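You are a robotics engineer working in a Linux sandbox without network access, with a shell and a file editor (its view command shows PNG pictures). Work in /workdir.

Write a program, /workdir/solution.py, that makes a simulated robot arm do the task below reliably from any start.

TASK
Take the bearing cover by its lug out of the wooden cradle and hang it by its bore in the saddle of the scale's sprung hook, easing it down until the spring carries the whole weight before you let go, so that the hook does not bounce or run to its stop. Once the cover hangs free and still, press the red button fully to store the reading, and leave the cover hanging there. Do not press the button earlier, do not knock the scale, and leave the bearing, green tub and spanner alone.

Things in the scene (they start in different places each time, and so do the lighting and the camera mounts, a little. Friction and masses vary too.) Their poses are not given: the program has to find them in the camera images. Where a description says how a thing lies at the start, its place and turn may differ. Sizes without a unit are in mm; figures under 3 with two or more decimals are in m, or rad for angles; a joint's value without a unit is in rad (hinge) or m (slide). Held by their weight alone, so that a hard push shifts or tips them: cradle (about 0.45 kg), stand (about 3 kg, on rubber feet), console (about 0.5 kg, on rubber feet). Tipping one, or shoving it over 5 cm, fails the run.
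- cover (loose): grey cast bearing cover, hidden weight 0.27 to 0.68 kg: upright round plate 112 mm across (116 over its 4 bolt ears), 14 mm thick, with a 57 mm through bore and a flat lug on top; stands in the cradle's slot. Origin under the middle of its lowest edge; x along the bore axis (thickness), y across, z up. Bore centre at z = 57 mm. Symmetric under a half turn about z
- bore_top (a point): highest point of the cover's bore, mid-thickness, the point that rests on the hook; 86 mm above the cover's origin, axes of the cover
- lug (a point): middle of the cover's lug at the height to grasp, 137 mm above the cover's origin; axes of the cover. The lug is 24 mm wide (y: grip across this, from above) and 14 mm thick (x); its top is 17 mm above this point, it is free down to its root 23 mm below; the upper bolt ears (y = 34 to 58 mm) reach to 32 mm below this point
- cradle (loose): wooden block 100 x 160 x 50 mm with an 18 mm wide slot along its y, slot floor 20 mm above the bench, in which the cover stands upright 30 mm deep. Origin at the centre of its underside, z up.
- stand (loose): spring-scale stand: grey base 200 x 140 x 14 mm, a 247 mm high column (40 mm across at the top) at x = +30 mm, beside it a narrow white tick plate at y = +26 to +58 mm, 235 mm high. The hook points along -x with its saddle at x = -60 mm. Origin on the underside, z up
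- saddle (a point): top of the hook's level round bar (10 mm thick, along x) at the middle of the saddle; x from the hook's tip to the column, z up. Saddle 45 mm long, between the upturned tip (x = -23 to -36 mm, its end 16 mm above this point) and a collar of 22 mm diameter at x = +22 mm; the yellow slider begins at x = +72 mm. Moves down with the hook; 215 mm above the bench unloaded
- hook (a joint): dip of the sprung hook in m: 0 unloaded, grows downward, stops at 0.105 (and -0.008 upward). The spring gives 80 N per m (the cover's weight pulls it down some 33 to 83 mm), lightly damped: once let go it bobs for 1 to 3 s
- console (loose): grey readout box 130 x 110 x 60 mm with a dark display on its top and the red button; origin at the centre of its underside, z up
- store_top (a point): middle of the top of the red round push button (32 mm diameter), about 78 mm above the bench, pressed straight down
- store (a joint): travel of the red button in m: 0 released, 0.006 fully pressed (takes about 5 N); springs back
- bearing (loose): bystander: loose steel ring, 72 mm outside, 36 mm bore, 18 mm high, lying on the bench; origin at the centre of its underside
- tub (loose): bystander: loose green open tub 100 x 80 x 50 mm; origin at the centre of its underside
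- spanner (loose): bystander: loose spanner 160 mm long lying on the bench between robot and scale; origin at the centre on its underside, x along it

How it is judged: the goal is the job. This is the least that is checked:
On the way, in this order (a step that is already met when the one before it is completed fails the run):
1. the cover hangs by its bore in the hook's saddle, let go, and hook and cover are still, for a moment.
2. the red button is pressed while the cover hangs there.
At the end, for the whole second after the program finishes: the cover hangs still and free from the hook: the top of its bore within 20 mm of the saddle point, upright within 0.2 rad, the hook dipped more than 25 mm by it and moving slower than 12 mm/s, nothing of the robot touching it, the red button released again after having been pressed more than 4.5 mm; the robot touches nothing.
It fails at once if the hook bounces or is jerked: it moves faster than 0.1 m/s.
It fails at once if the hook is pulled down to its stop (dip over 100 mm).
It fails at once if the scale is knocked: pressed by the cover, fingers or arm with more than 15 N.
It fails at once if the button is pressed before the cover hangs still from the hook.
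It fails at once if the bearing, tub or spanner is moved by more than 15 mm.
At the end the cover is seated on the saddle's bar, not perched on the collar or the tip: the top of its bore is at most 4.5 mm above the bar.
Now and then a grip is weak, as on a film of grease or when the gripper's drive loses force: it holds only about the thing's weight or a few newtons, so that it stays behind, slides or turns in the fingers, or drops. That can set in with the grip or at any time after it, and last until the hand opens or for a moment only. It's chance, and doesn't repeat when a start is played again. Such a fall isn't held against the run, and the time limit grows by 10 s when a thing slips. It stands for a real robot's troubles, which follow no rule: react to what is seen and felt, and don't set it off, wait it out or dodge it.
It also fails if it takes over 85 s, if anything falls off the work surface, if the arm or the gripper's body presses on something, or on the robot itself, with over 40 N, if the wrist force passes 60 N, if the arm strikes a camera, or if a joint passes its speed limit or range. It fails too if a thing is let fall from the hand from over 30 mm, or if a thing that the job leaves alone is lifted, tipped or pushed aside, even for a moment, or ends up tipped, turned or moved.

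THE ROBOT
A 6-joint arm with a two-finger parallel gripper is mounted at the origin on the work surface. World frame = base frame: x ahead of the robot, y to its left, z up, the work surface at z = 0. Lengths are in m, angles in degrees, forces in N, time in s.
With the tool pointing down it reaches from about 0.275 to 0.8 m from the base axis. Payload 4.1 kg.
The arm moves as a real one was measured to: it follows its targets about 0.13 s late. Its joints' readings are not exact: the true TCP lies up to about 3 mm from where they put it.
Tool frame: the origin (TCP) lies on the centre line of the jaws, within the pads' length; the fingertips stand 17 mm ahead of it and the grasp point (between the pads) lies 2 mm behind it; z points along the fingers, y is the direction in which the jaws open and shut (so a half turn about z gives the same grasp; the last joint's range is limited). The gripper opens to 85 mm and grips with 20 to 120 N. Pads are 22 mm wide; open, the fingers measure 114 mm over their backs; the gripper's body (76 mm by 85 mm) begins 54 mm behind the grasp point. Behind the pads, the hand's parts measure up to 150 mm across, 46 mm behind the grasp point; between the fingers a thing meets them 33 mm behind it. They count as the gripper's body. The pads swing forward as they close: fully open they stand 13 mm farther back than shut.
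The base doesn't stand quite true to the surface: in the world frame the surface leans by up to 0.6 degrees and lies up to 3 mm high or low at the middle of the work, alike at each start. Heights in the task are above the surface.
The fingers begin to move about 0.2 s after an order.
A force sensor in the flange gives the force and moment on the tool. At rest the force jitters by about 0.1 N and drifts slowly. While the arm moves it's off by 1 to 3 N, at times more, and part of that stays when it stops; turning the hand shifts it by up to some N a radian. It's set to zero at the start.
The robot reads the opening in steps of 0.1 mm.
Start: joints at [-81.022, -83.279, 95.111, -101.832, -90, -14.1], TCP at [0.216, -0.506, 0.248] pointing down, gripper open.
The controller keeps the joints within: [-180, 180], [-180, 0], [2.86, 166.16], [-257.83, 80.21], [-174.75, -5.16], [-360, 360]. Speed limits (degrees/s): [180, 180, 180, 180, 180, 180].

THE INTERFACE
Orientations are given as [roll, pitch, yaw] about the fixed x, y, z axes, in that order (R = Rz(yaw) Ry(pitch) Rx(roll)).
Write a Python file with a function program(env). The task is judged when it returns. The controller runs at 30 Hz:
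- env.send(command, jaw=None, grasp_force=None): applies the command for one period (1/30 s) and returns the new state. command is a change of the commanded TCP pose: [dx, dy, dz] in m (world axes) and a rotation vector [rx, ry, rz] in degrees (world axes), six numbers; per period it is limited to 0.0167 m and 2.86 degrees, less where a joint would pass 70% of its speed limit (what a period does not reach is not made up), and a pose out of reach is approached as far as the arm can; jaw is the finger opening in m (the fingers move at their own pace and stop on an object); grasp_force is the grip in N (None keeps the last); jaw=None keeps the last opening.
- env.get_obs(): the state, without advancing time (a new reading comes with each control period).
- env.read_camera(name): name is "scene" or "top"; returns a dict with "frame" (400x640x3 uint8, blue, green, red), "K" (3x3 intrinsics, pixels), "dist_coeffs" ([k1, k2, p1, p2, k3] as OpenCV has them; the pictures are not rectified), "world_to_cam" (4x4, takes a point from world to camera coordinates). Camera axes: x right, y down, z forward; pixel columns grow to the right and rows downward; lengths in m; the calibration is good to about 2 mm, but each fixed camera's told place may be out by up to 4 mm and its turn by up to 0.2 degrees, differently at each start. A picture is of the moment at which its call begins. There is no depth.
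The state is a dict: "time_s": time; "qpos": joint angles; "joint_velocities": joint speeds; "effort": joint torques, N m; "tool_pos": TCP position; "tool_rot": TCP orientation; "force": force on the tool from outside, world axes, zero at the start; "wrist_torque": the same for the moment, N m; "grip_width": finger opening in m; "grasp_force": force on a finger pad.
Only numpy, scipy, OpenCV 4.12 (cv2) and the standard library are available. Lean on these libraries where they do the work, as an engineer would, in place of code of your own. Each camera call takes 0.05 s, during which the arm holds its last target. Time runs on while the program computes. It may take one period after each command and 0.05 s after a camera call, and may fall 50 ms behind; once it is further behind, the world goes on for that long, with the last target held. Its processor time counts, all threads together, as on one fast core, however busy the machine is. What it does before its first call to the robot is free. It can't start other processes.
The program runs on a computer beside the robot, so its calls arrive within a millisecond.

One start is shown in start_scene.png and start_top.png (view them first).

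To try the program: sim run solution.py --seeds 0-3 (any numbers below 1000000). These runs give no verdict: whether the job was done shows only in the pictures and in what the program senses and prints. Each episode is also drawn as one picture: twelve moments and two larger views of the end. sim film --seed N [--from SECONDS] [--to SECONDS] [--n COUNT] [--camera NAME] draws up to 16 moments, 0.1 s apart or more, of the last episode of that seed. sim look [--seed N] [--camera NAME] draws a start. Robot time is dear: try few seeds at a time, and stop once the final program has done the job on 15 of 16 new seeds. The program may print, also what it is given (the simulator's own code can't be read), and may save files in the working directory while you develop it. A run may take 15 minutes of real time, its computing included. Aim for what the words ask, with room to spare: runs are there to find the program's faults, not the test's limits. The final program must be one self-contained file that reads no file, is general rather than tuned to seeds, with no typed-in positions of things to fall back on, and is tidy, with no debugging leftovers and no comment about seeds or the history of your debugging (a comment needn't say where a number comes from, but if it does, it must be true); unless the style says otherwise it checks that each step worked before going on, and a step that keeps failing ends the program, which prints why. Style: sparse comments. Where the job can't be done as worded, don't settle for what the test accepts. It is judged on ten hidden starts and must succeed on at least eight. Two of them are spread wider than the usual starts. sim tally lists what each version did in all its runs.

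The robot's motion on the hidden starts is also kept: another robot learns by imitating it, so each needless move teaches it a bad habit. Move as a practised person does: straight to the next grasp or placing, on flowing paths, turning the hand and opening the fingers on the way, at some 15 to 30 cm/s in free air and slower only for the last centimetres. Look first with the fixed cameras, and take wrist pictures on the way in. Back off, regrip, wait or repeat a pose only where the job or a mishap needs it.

View /workdir/start_scene.png

View /workdir/start_top.png

```bash
cd /workdir; ls -la; sim --help; sim run --help; sim look --help; sim film --help; nproc; python3 -c "import cv2,scipy,numpy;print(cv2.__version__,scipy.__version__,numpy.__version__)"
```

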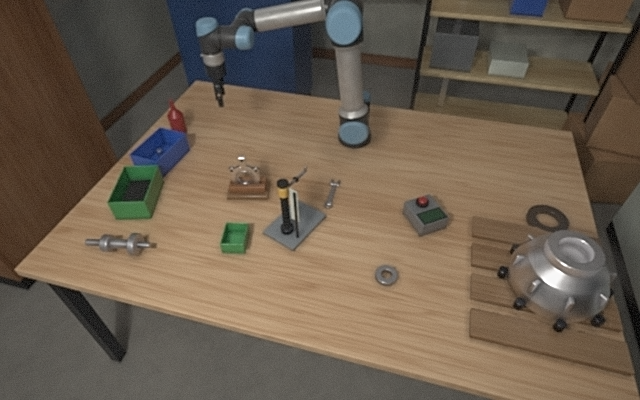

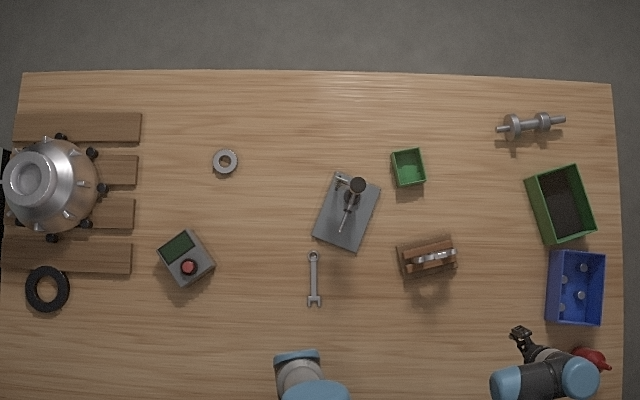

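```text
total 716
drwxr-xr-x  3 agent agent   4096 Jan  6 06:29 .
drwxr-xr-x 23 root  root    4096 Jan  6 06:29 ..
drwxr-xr-x  2 agent agent   4096 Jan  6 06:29 pics
-rw-r--r--  1 agent agent 383640 Jan  1  1970 start_scene.png
-rw-r--r--  1 agent agent 333909 Jan  1  1970 start_top.png
usage: sim [-h] {run,look,film,tally} ...

positional arguments:
  {run,look,film,tally}

options:
  -h, --help            show this help message and exit
usage: sim run [-h] [--seeds SEEDS] [--film] program

positional arguments:
  program

options:
  -h, --help     show this help message and exit
  --seeds SEEDS
  --film
usage: sim look [-h] [--seed SEED] [--camera CAMERA]

options:
  -h, --help       show this help message and exit
  --seed SEED
  --camera CAMERA
usage: sim film [-h] [--seed SEED] [--from START] [--to STOP] [--n N]
                [--camera CAMERA]

options:
  -h, --help       show this help message and exit
  --seed SEED
  --from START
  --to STOP
  --n N
  --camera CAMERA
4
4.12.0 1.16.1 2.3.5
```

```bash
cd /workdir; mkdir -p data; cat > cap.py <<'E'
import numpy as np, pickle, os, time
def program(env):
    out={}
    for n in ("scene","top"):
        out[n]=[env.read_camera(n) for _ in range(4)]
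    out['obs']=env.get_obs()
    k=len(os.listdir('data'))
    pickle.dump(out,open(f'data/c{k}.pkl','wb'))
    print(k, out['obs'])
    for n in ("scene","top"):
        c=out[n][0]; print(n,c['K'],c['dist_coeffs'],c['world_to_cam'],np.linalg.inv(c['world_to_cam'])[:3,3])
E
time sim run cap.py --seeds 0-1; ls data pics; sim look --seed 2; sim look --seed 2 --camera top; ls pics
```

```text
seed 0: ran (1.7 s)
  peaks (forces smoothed over 0.04 s; joint_speed as a share of its limit): {'wrist_N': 0.02, 'joint_speed': 0.0}
  printed:
    0 {'time_s': 0.4, 'qpos': array([ -81.02150344,  -83.27941552,   95.11076481, -101.83224729,
            -90.00089801,  -14.10026216]), 'joint_velocities': array([ 0.03384074, -0.14407832,  0.18196035, -0.01029594, -0.02040409,
            0.00154418]), 'effort': array([ 1.43060688e-01, -2.81674819e+01, -2.26655052e+01, -2.51258689e+00,
            5.99673080e-03, -2.39082125e-03]), 'tool_pos': array([ 0.21560054, -0.50596499,  0.24830886]), 'tool_rot': array([ 1.79998910e+02, -6.52179979e-04, -6.69212413e+01]), 'force': array([0.12855043, 0.12486057, 0.13420735]), 'wrist_torque': array([-0.00131855,  0.00034516,  0.00049133]), 'grasp_force': 0.0, 'grip_width': 0.085396}
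    scene [[414.47794027   0.         319.20241704]
     [  0.         414.47794027 200.33752712]
     [  0.           0.           1.        ]] [0.00758041 0.         0.         0.         0.        ] [[-0.28826793  0.95754705  0.00228907  0.17743465]
     [ 0.69510723  0.21090383 -0.68727397 -0.30265333]
     [-0.65857994 -0.19652789 -0.72639469  1.87859905]
     [ 0.          0.          0.          1.        ]] [1.49873288 0.26312583 1.15619247]
    top [[499.93672238   0.         317.77923093]
     [  0.         499.93672238 197.3771671 ]
     [  0.           0.           1.        ]] [-0.1487941  0.         0.         0.         0.       ] [[-0.00589829 -0.99996532  0.00587999 -0.02760016]
     [-0.99127501  0.00507253 -0.13171229  0.59869983]
     [ 0.13167789 -0.00660557 -0.99127055  1.3422781 ]
     [ 0.          0.          0.          1.        ]] [ 0.41656504 -0.02176962  1.40957916]
seed 1: ran (1.7 s)
  peaks (forces smoothed over 0.04 s; joint_speed as a share of its limit): {'wrist_N': 0.02, 'joint_speed': 0.0}
  printed:
    1 {'time_s': 0.4, 'qpos': array([ -81.02150344,  -83.27941552,   95.11145236, -101.83155975,
            -90.00021046,  -14.10026216]), 'joint_velocities': array([ 0.0044428 , -0.00241534,  0.05495362, -0.03352579, -0.16013941,
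           -0.13570837]), 'effort': array([ 1.46026052e-01, -2.81698726e+01, -2.26617448e+01, -2.50679360e+00,
            7.81485051e-03,  1.35870868e-03]), 'tool_pos': array([ 0.21560247, -0.50595748,  0.24830186]), 'tool_rot': array([ 1.79999912e+02,  5.13987848e-04, -6.69212413e+01]), 'force': array([ 0.30871312,  0.03995877, -0.08288874]), 'wrist_torque': array([ 0.00034651,  0.00263568, -0.0096738 ]), 'grasp_force': 0.0, 'grip_width': 0.085396}
    scene [[414.47794027   0.         319.20241704]
     [  0.         414.47794027 200.33752712]
     [  0.           0.           1.        ]] [0.00758041 0.         0.         0.         0.        ] [[-0.25894566  0.96588774  0.00283284  0.15264349]
     [ 0.69358839  0.18798426 -0.69541143 -0.30734848]
     [-0.6722219  -0.17810895 -0.71860623  1.85635564]
     [ 0.          0.          0.          1.        ]] [1.50058263 0.24097376 1.11982267]
    top [[499.93672238   0.         317.77923093]
     [  0.         499.93672238 197.3771671 ]
     [  0.           0.           1.        ]] [-0.1487941  0.         0.         0.         0.       ] [[-0.02006954 -0.99979745  0.00150624 -0.00595152]
     [-0.99003279  0.01966343 -0.13945763  0.59754544]
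     [ 0.13939976 -0.00429007 -0.99022689  1.3621887 ]
     [ 0.          0.          0.          1.        ]] [ 0.40158135 -0.01185621  1.43221712]
2 run
data:
c0.pkl
c1.pkl

pics:
picture: /workdir/pics/look_1.png
picture: /workdir/pics/look_2.png
look_1.png
look_2.png

real	0m4.315s
user	0m0.017s
sys	0m0.014s
```

```bash
cd /workdir; sed -i '/print/d; /^    for n in ("scene","top"):$/{x;s/^/x/;/xx/{x;d};x}' cap.py; cat cap.py; sim run cap.py --seeds 2-15 | grep -v peaks; ls data
cat > view.py <<'E'
import pickle,numpy as np,cv2,sys
def load(k):
    d=pickle.load(open(f'data/c{k}.pkl','rb'))
    return d
if __name__=='__main__':
    for cam in('top','scene'):
        ims=[np.mean([c['frame'] for c in load(k)[cam]],0).astype(np.uint8) for k in range(16)]
        ims=[i[60:360,100:540] if cam=='top' else i[70:370,120:560] for i in ims]
        cv2.imwrite(f'pics/all_{cam}.png',np.vstack([np.hstack(ims[i*4:i*4+4]) for i in range(4)]))
    d=load(0)
    a=np.mean([c['frame'] for c in d['top']],0).astype(np.uint8)
    b=np.mean([c['frame'] for c in d['scene']],0).astype(np.uint8)
    cv2.imwrite('pics/z_top.png',cv2.resize(a[140:320,280:480],None,fx=7,fy=7,interpolation=cv2.INTER_CUBIC))
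    cv2.imwrite('pics/z_scene.png',cv2.resize(b[130:270,200:360],None,fx=8,fy=8,interpolation=cv2.INTER_CUBIC))
E
python3 view.py
```

View /workdir/pics/all_top.png

View /workdir/pics/all_scene.png

View /workdir/pics/z_top.png

View /workdir/pics/z_scene.png

```text
import numpy as np, pickle, os, time
def program(env):
    out={}
    for n in ("scene","top"):
        out[n]=[env.read_camera(n) for _ in range(4)]
    out['obs']=env.get_obs()
    k=len(os.listdir('data'))
    pickle.dump(out,open(f'data/c{k}.pkl','wb'))
seed 2: ran (1.7 s)
seed 3: ran (1.7 s)
seed 4: ran (1.7 s)
seed 5: ran (1.7 s)
seed 6: ran (1.7 s)
seed 7: ran (1.7 s)
seed 8: ran (1.7 s)
seed 9: ran (1.7 s)
seed 10: ran (1.7 s)
seed 11: ran (1.7 s)
seed 12: ran (1.7 s)
seed 13: ran (1.7 s)
seed 14: ran (1.7 s)
seed 15: ran (1.7 s)
14 run
c0.pkl
c1.pkl
c10.pkl
c11.pkl
c12.pkl
c13.pkl
c14.pkl
c15.pkl
c2.pkl
c3.pkl
c4.pkl
c5.pkl
c6.pkl
c7.pkl
c8.pkl
c9.pkl
```

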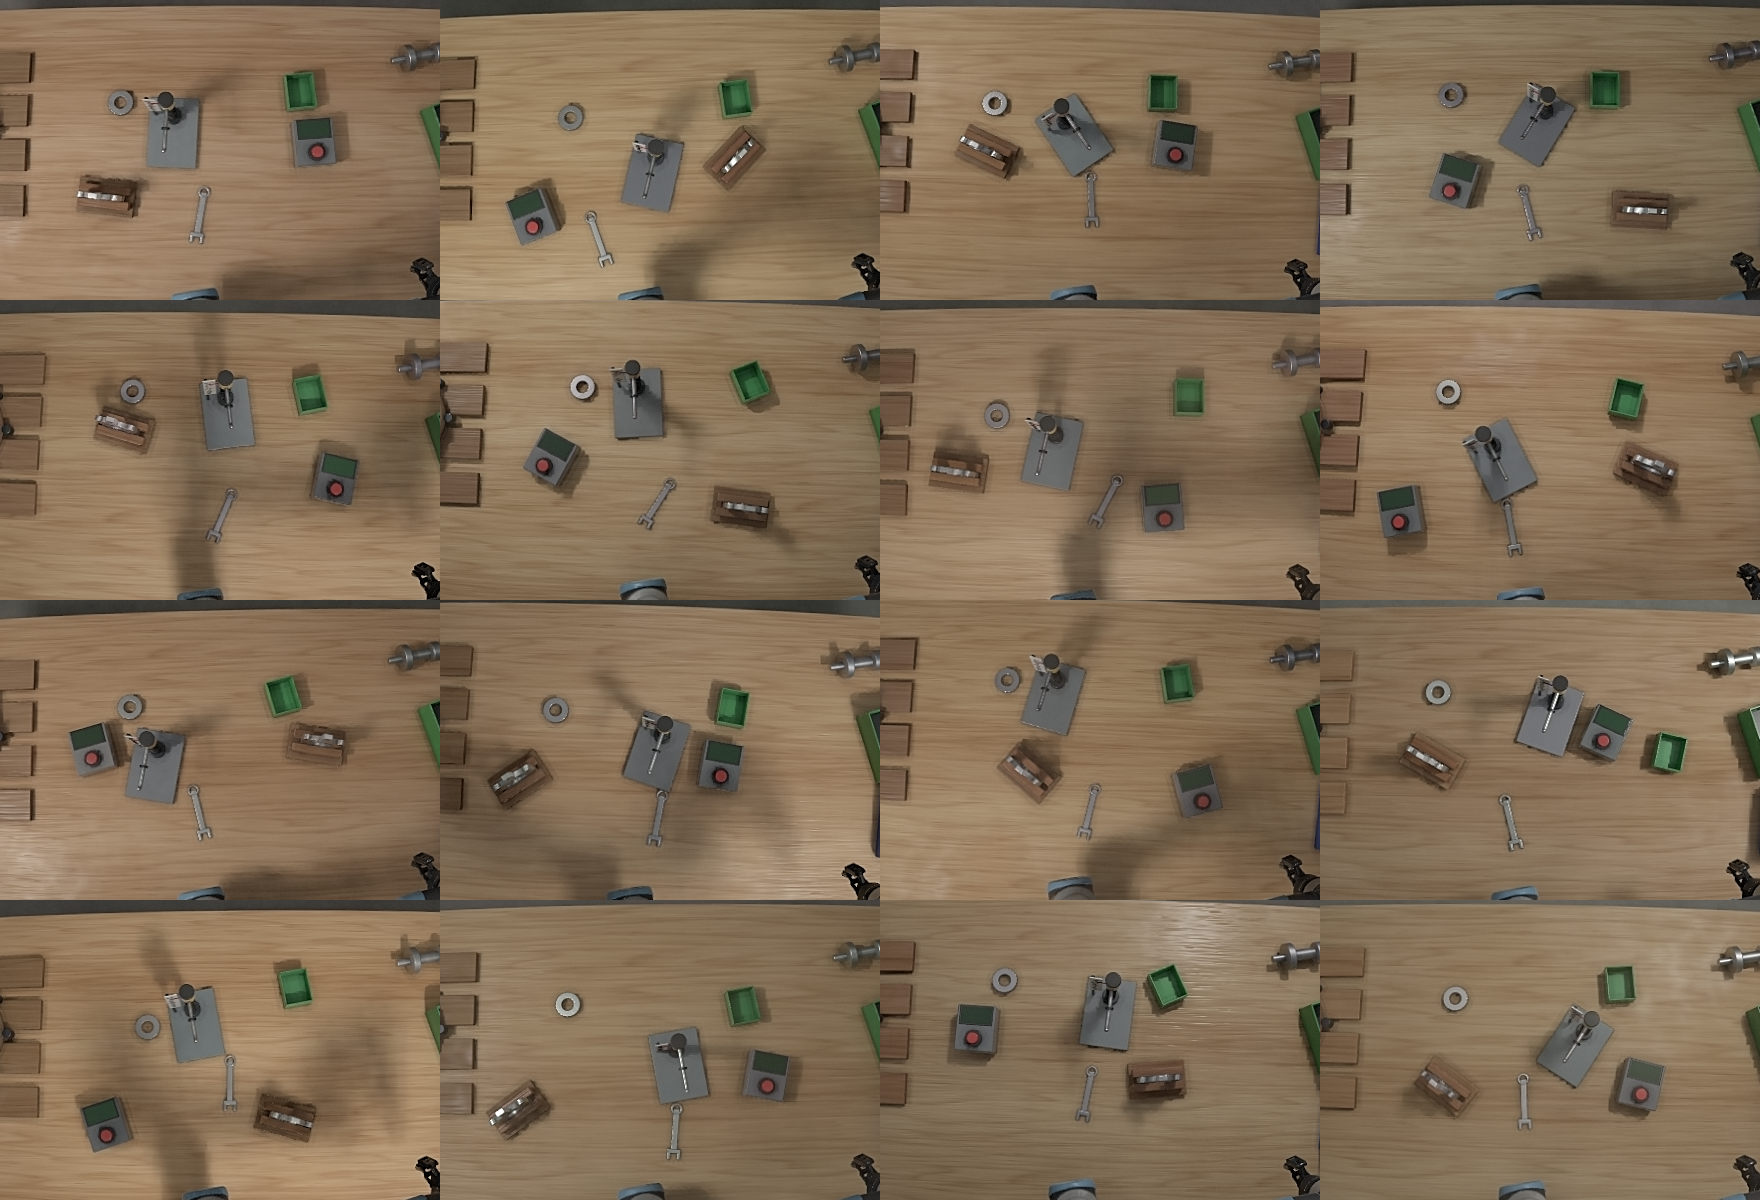

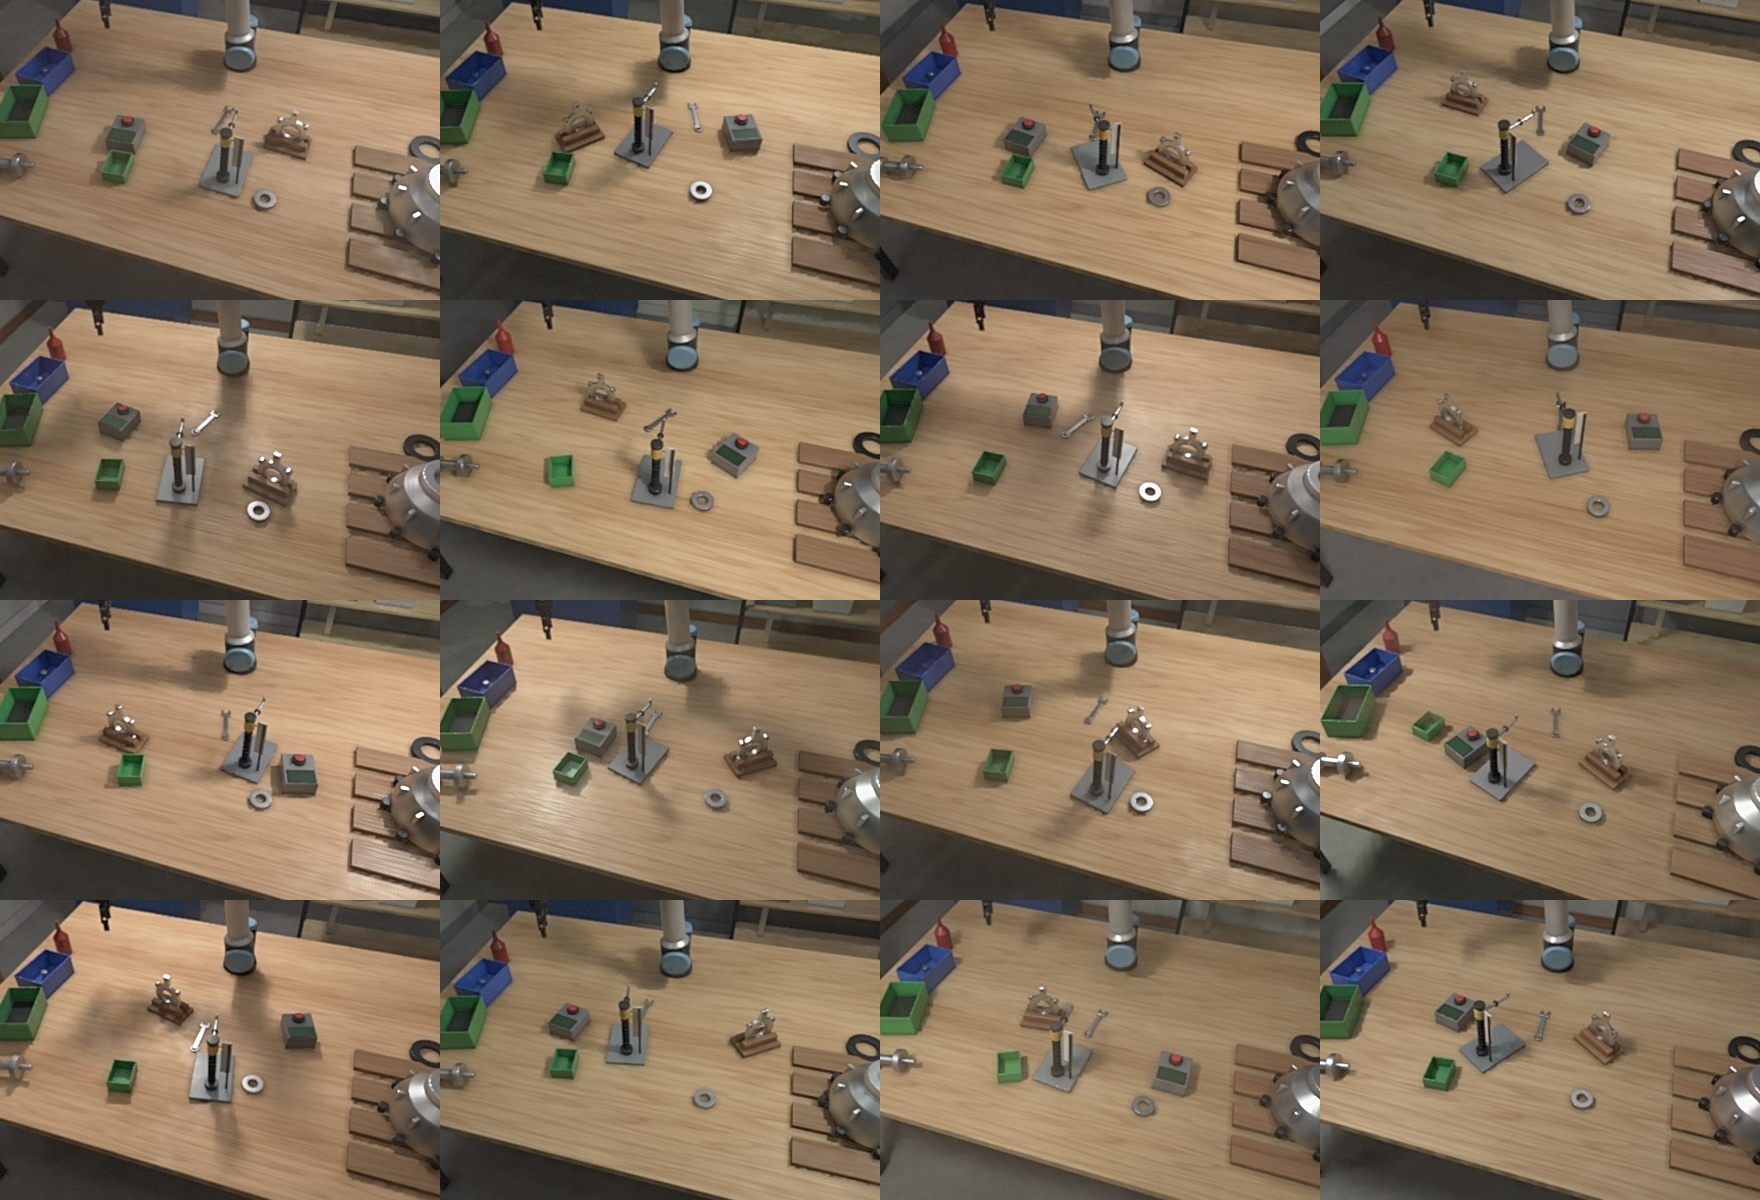

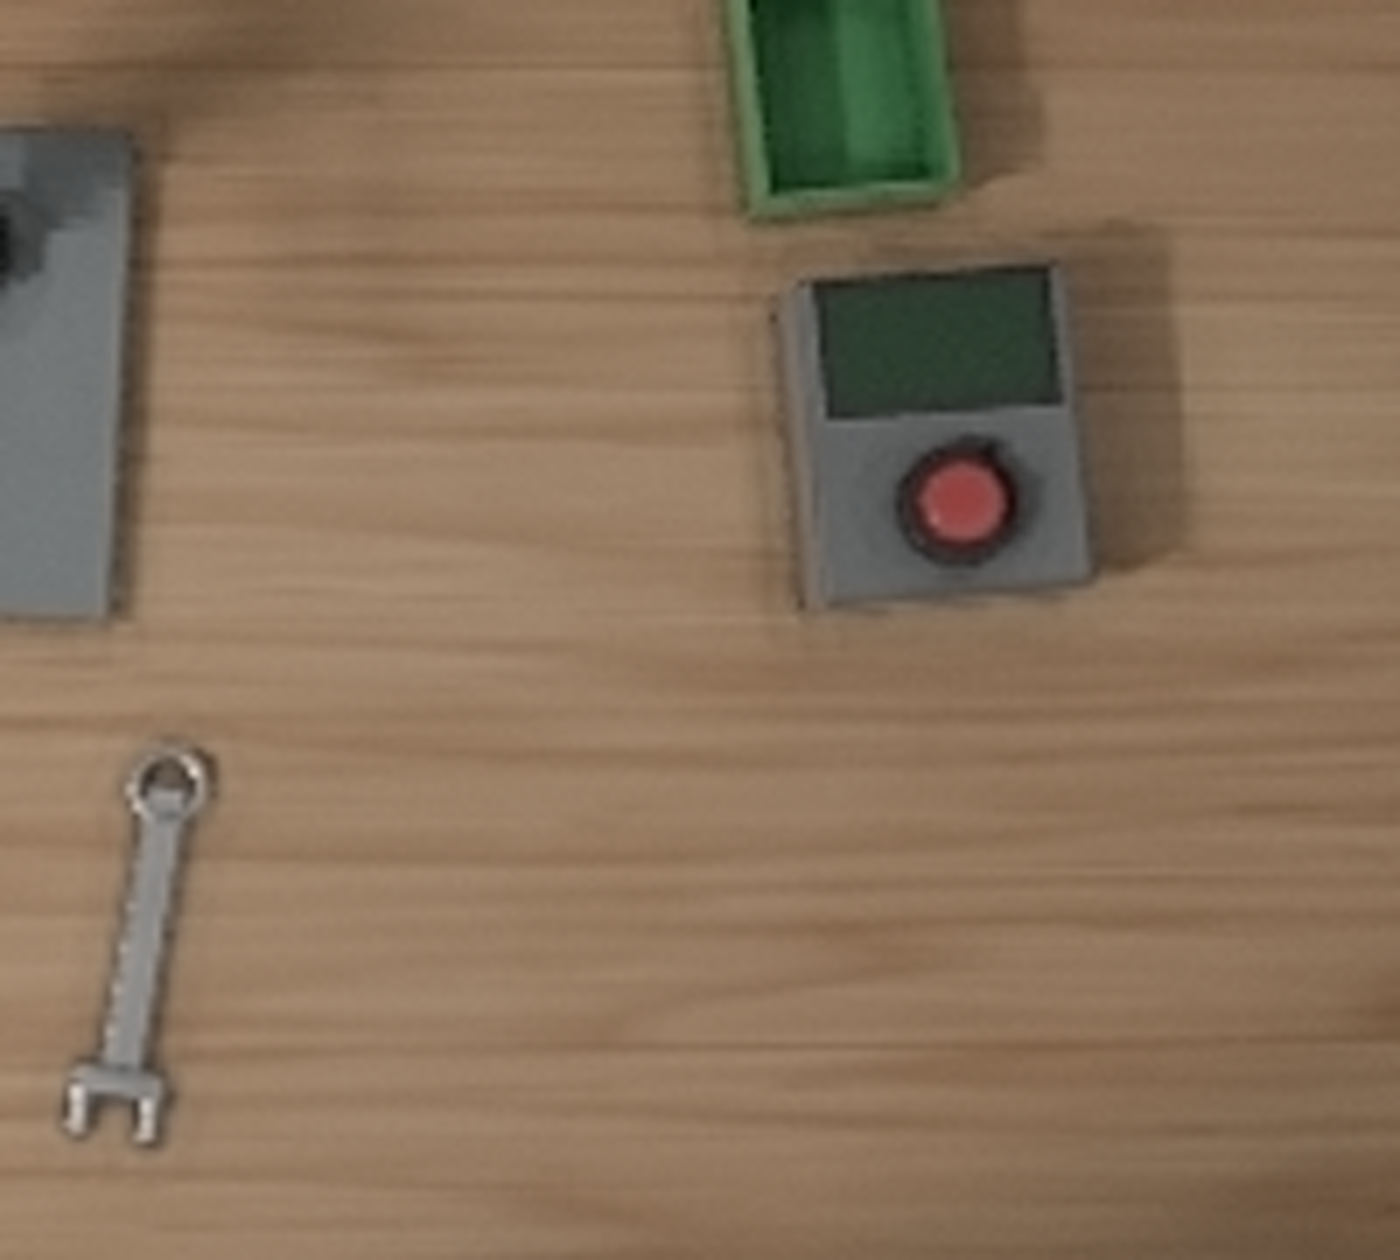

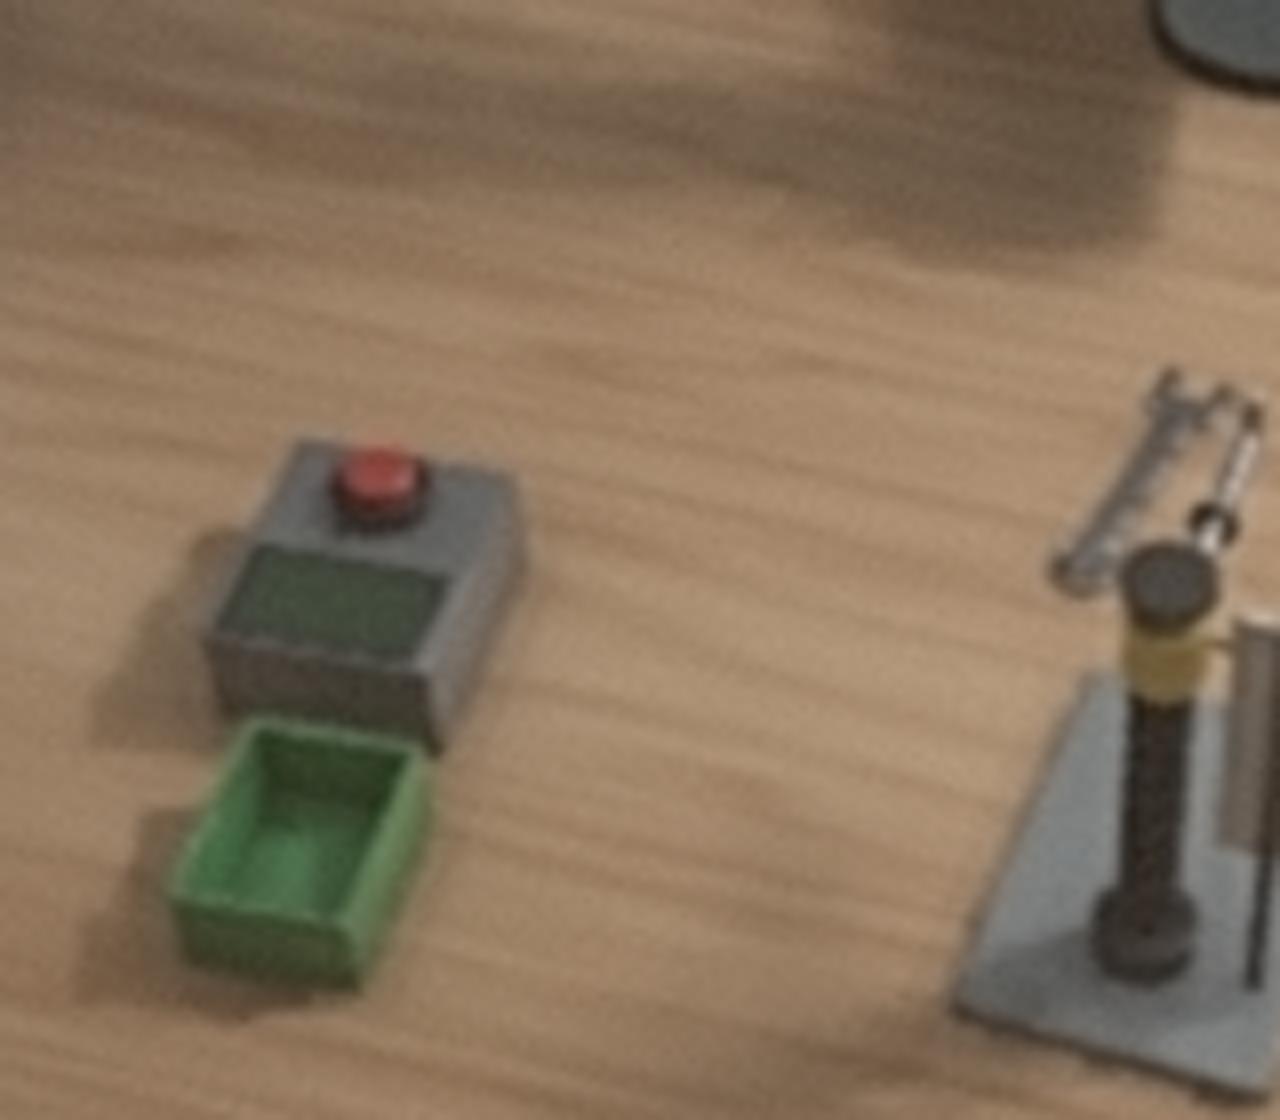

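```bash
cd /workdir; cat > v2.py <<'E'
from view import *
top=[(108,195),(733-440,157),(988-880,152),(1641-1320,209),(124,428-300),(741-440,508-300),(958-880,470-300),(1646-1320,468-300),(317,744-600),(520-440,778-600),(1030-880,771-600),(1431-1320,760-600),(285,1117-900),(519-440,1109-900),(1156-880,1081-900),(1446-1320,1085-900)]
sc=[(288,135),(580-440,128),(1170-880,160),(1464-1320,95),(272,478-300),(602-440,398-300),(1188-880,452-300),(1452-1320,420-300),(122,730-600),(752-440,753-600),(1136-880,732-600),(1605-1320,762-600),(170,1000-900),(756-440,1035-900),(1045-880,1008-900),(1600-1320,1038-900)]
for cam,L,o in(('top',top,(100,60)),('scene',sc,(120,70))):
    t=[]
    for k in range(16):
        im=np.mean([c['frame'] for c in load(k)[cam]],0).astype(np.uint8)
        x,y=L[k][0]+o[0],L[k][1]+o[1]
        t.append(cv2.resize(im[y-38:y+38,x-42:x+42],None,fx=5.5,fy=5.5,interpolation=cv2.INTER_CUBIC))
    cv2.imwrite(f'pics/cr_{cam}.png',np.vstack([np.hstack(t[i*4:i*4+4]) for i in range(4)]))
E
python3 v2.py; ls pics; python3 - <<'E'
import pickle,numpy as np
d=pickle.load(open('/workdir/data/c0.pkl','rb'))
for n in('top','scene'):
    print(np.std(d[n][0]['frame'].astype(float)-d[n][1]['frame'],axis=(0,1))/1.414)
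E
```

View /workdir/pics/cr_top.png

View /workdir/pics/cr_scene.png

```text
all_scene.png
all_top.png
cr_scene.png
cr_top.png
look_1.png
look_2.png
z_scene.png
z_top.png
[2.13609711 2.13949985 2.13181848]
[3.46322044 3.46671962 3.45938141]
```

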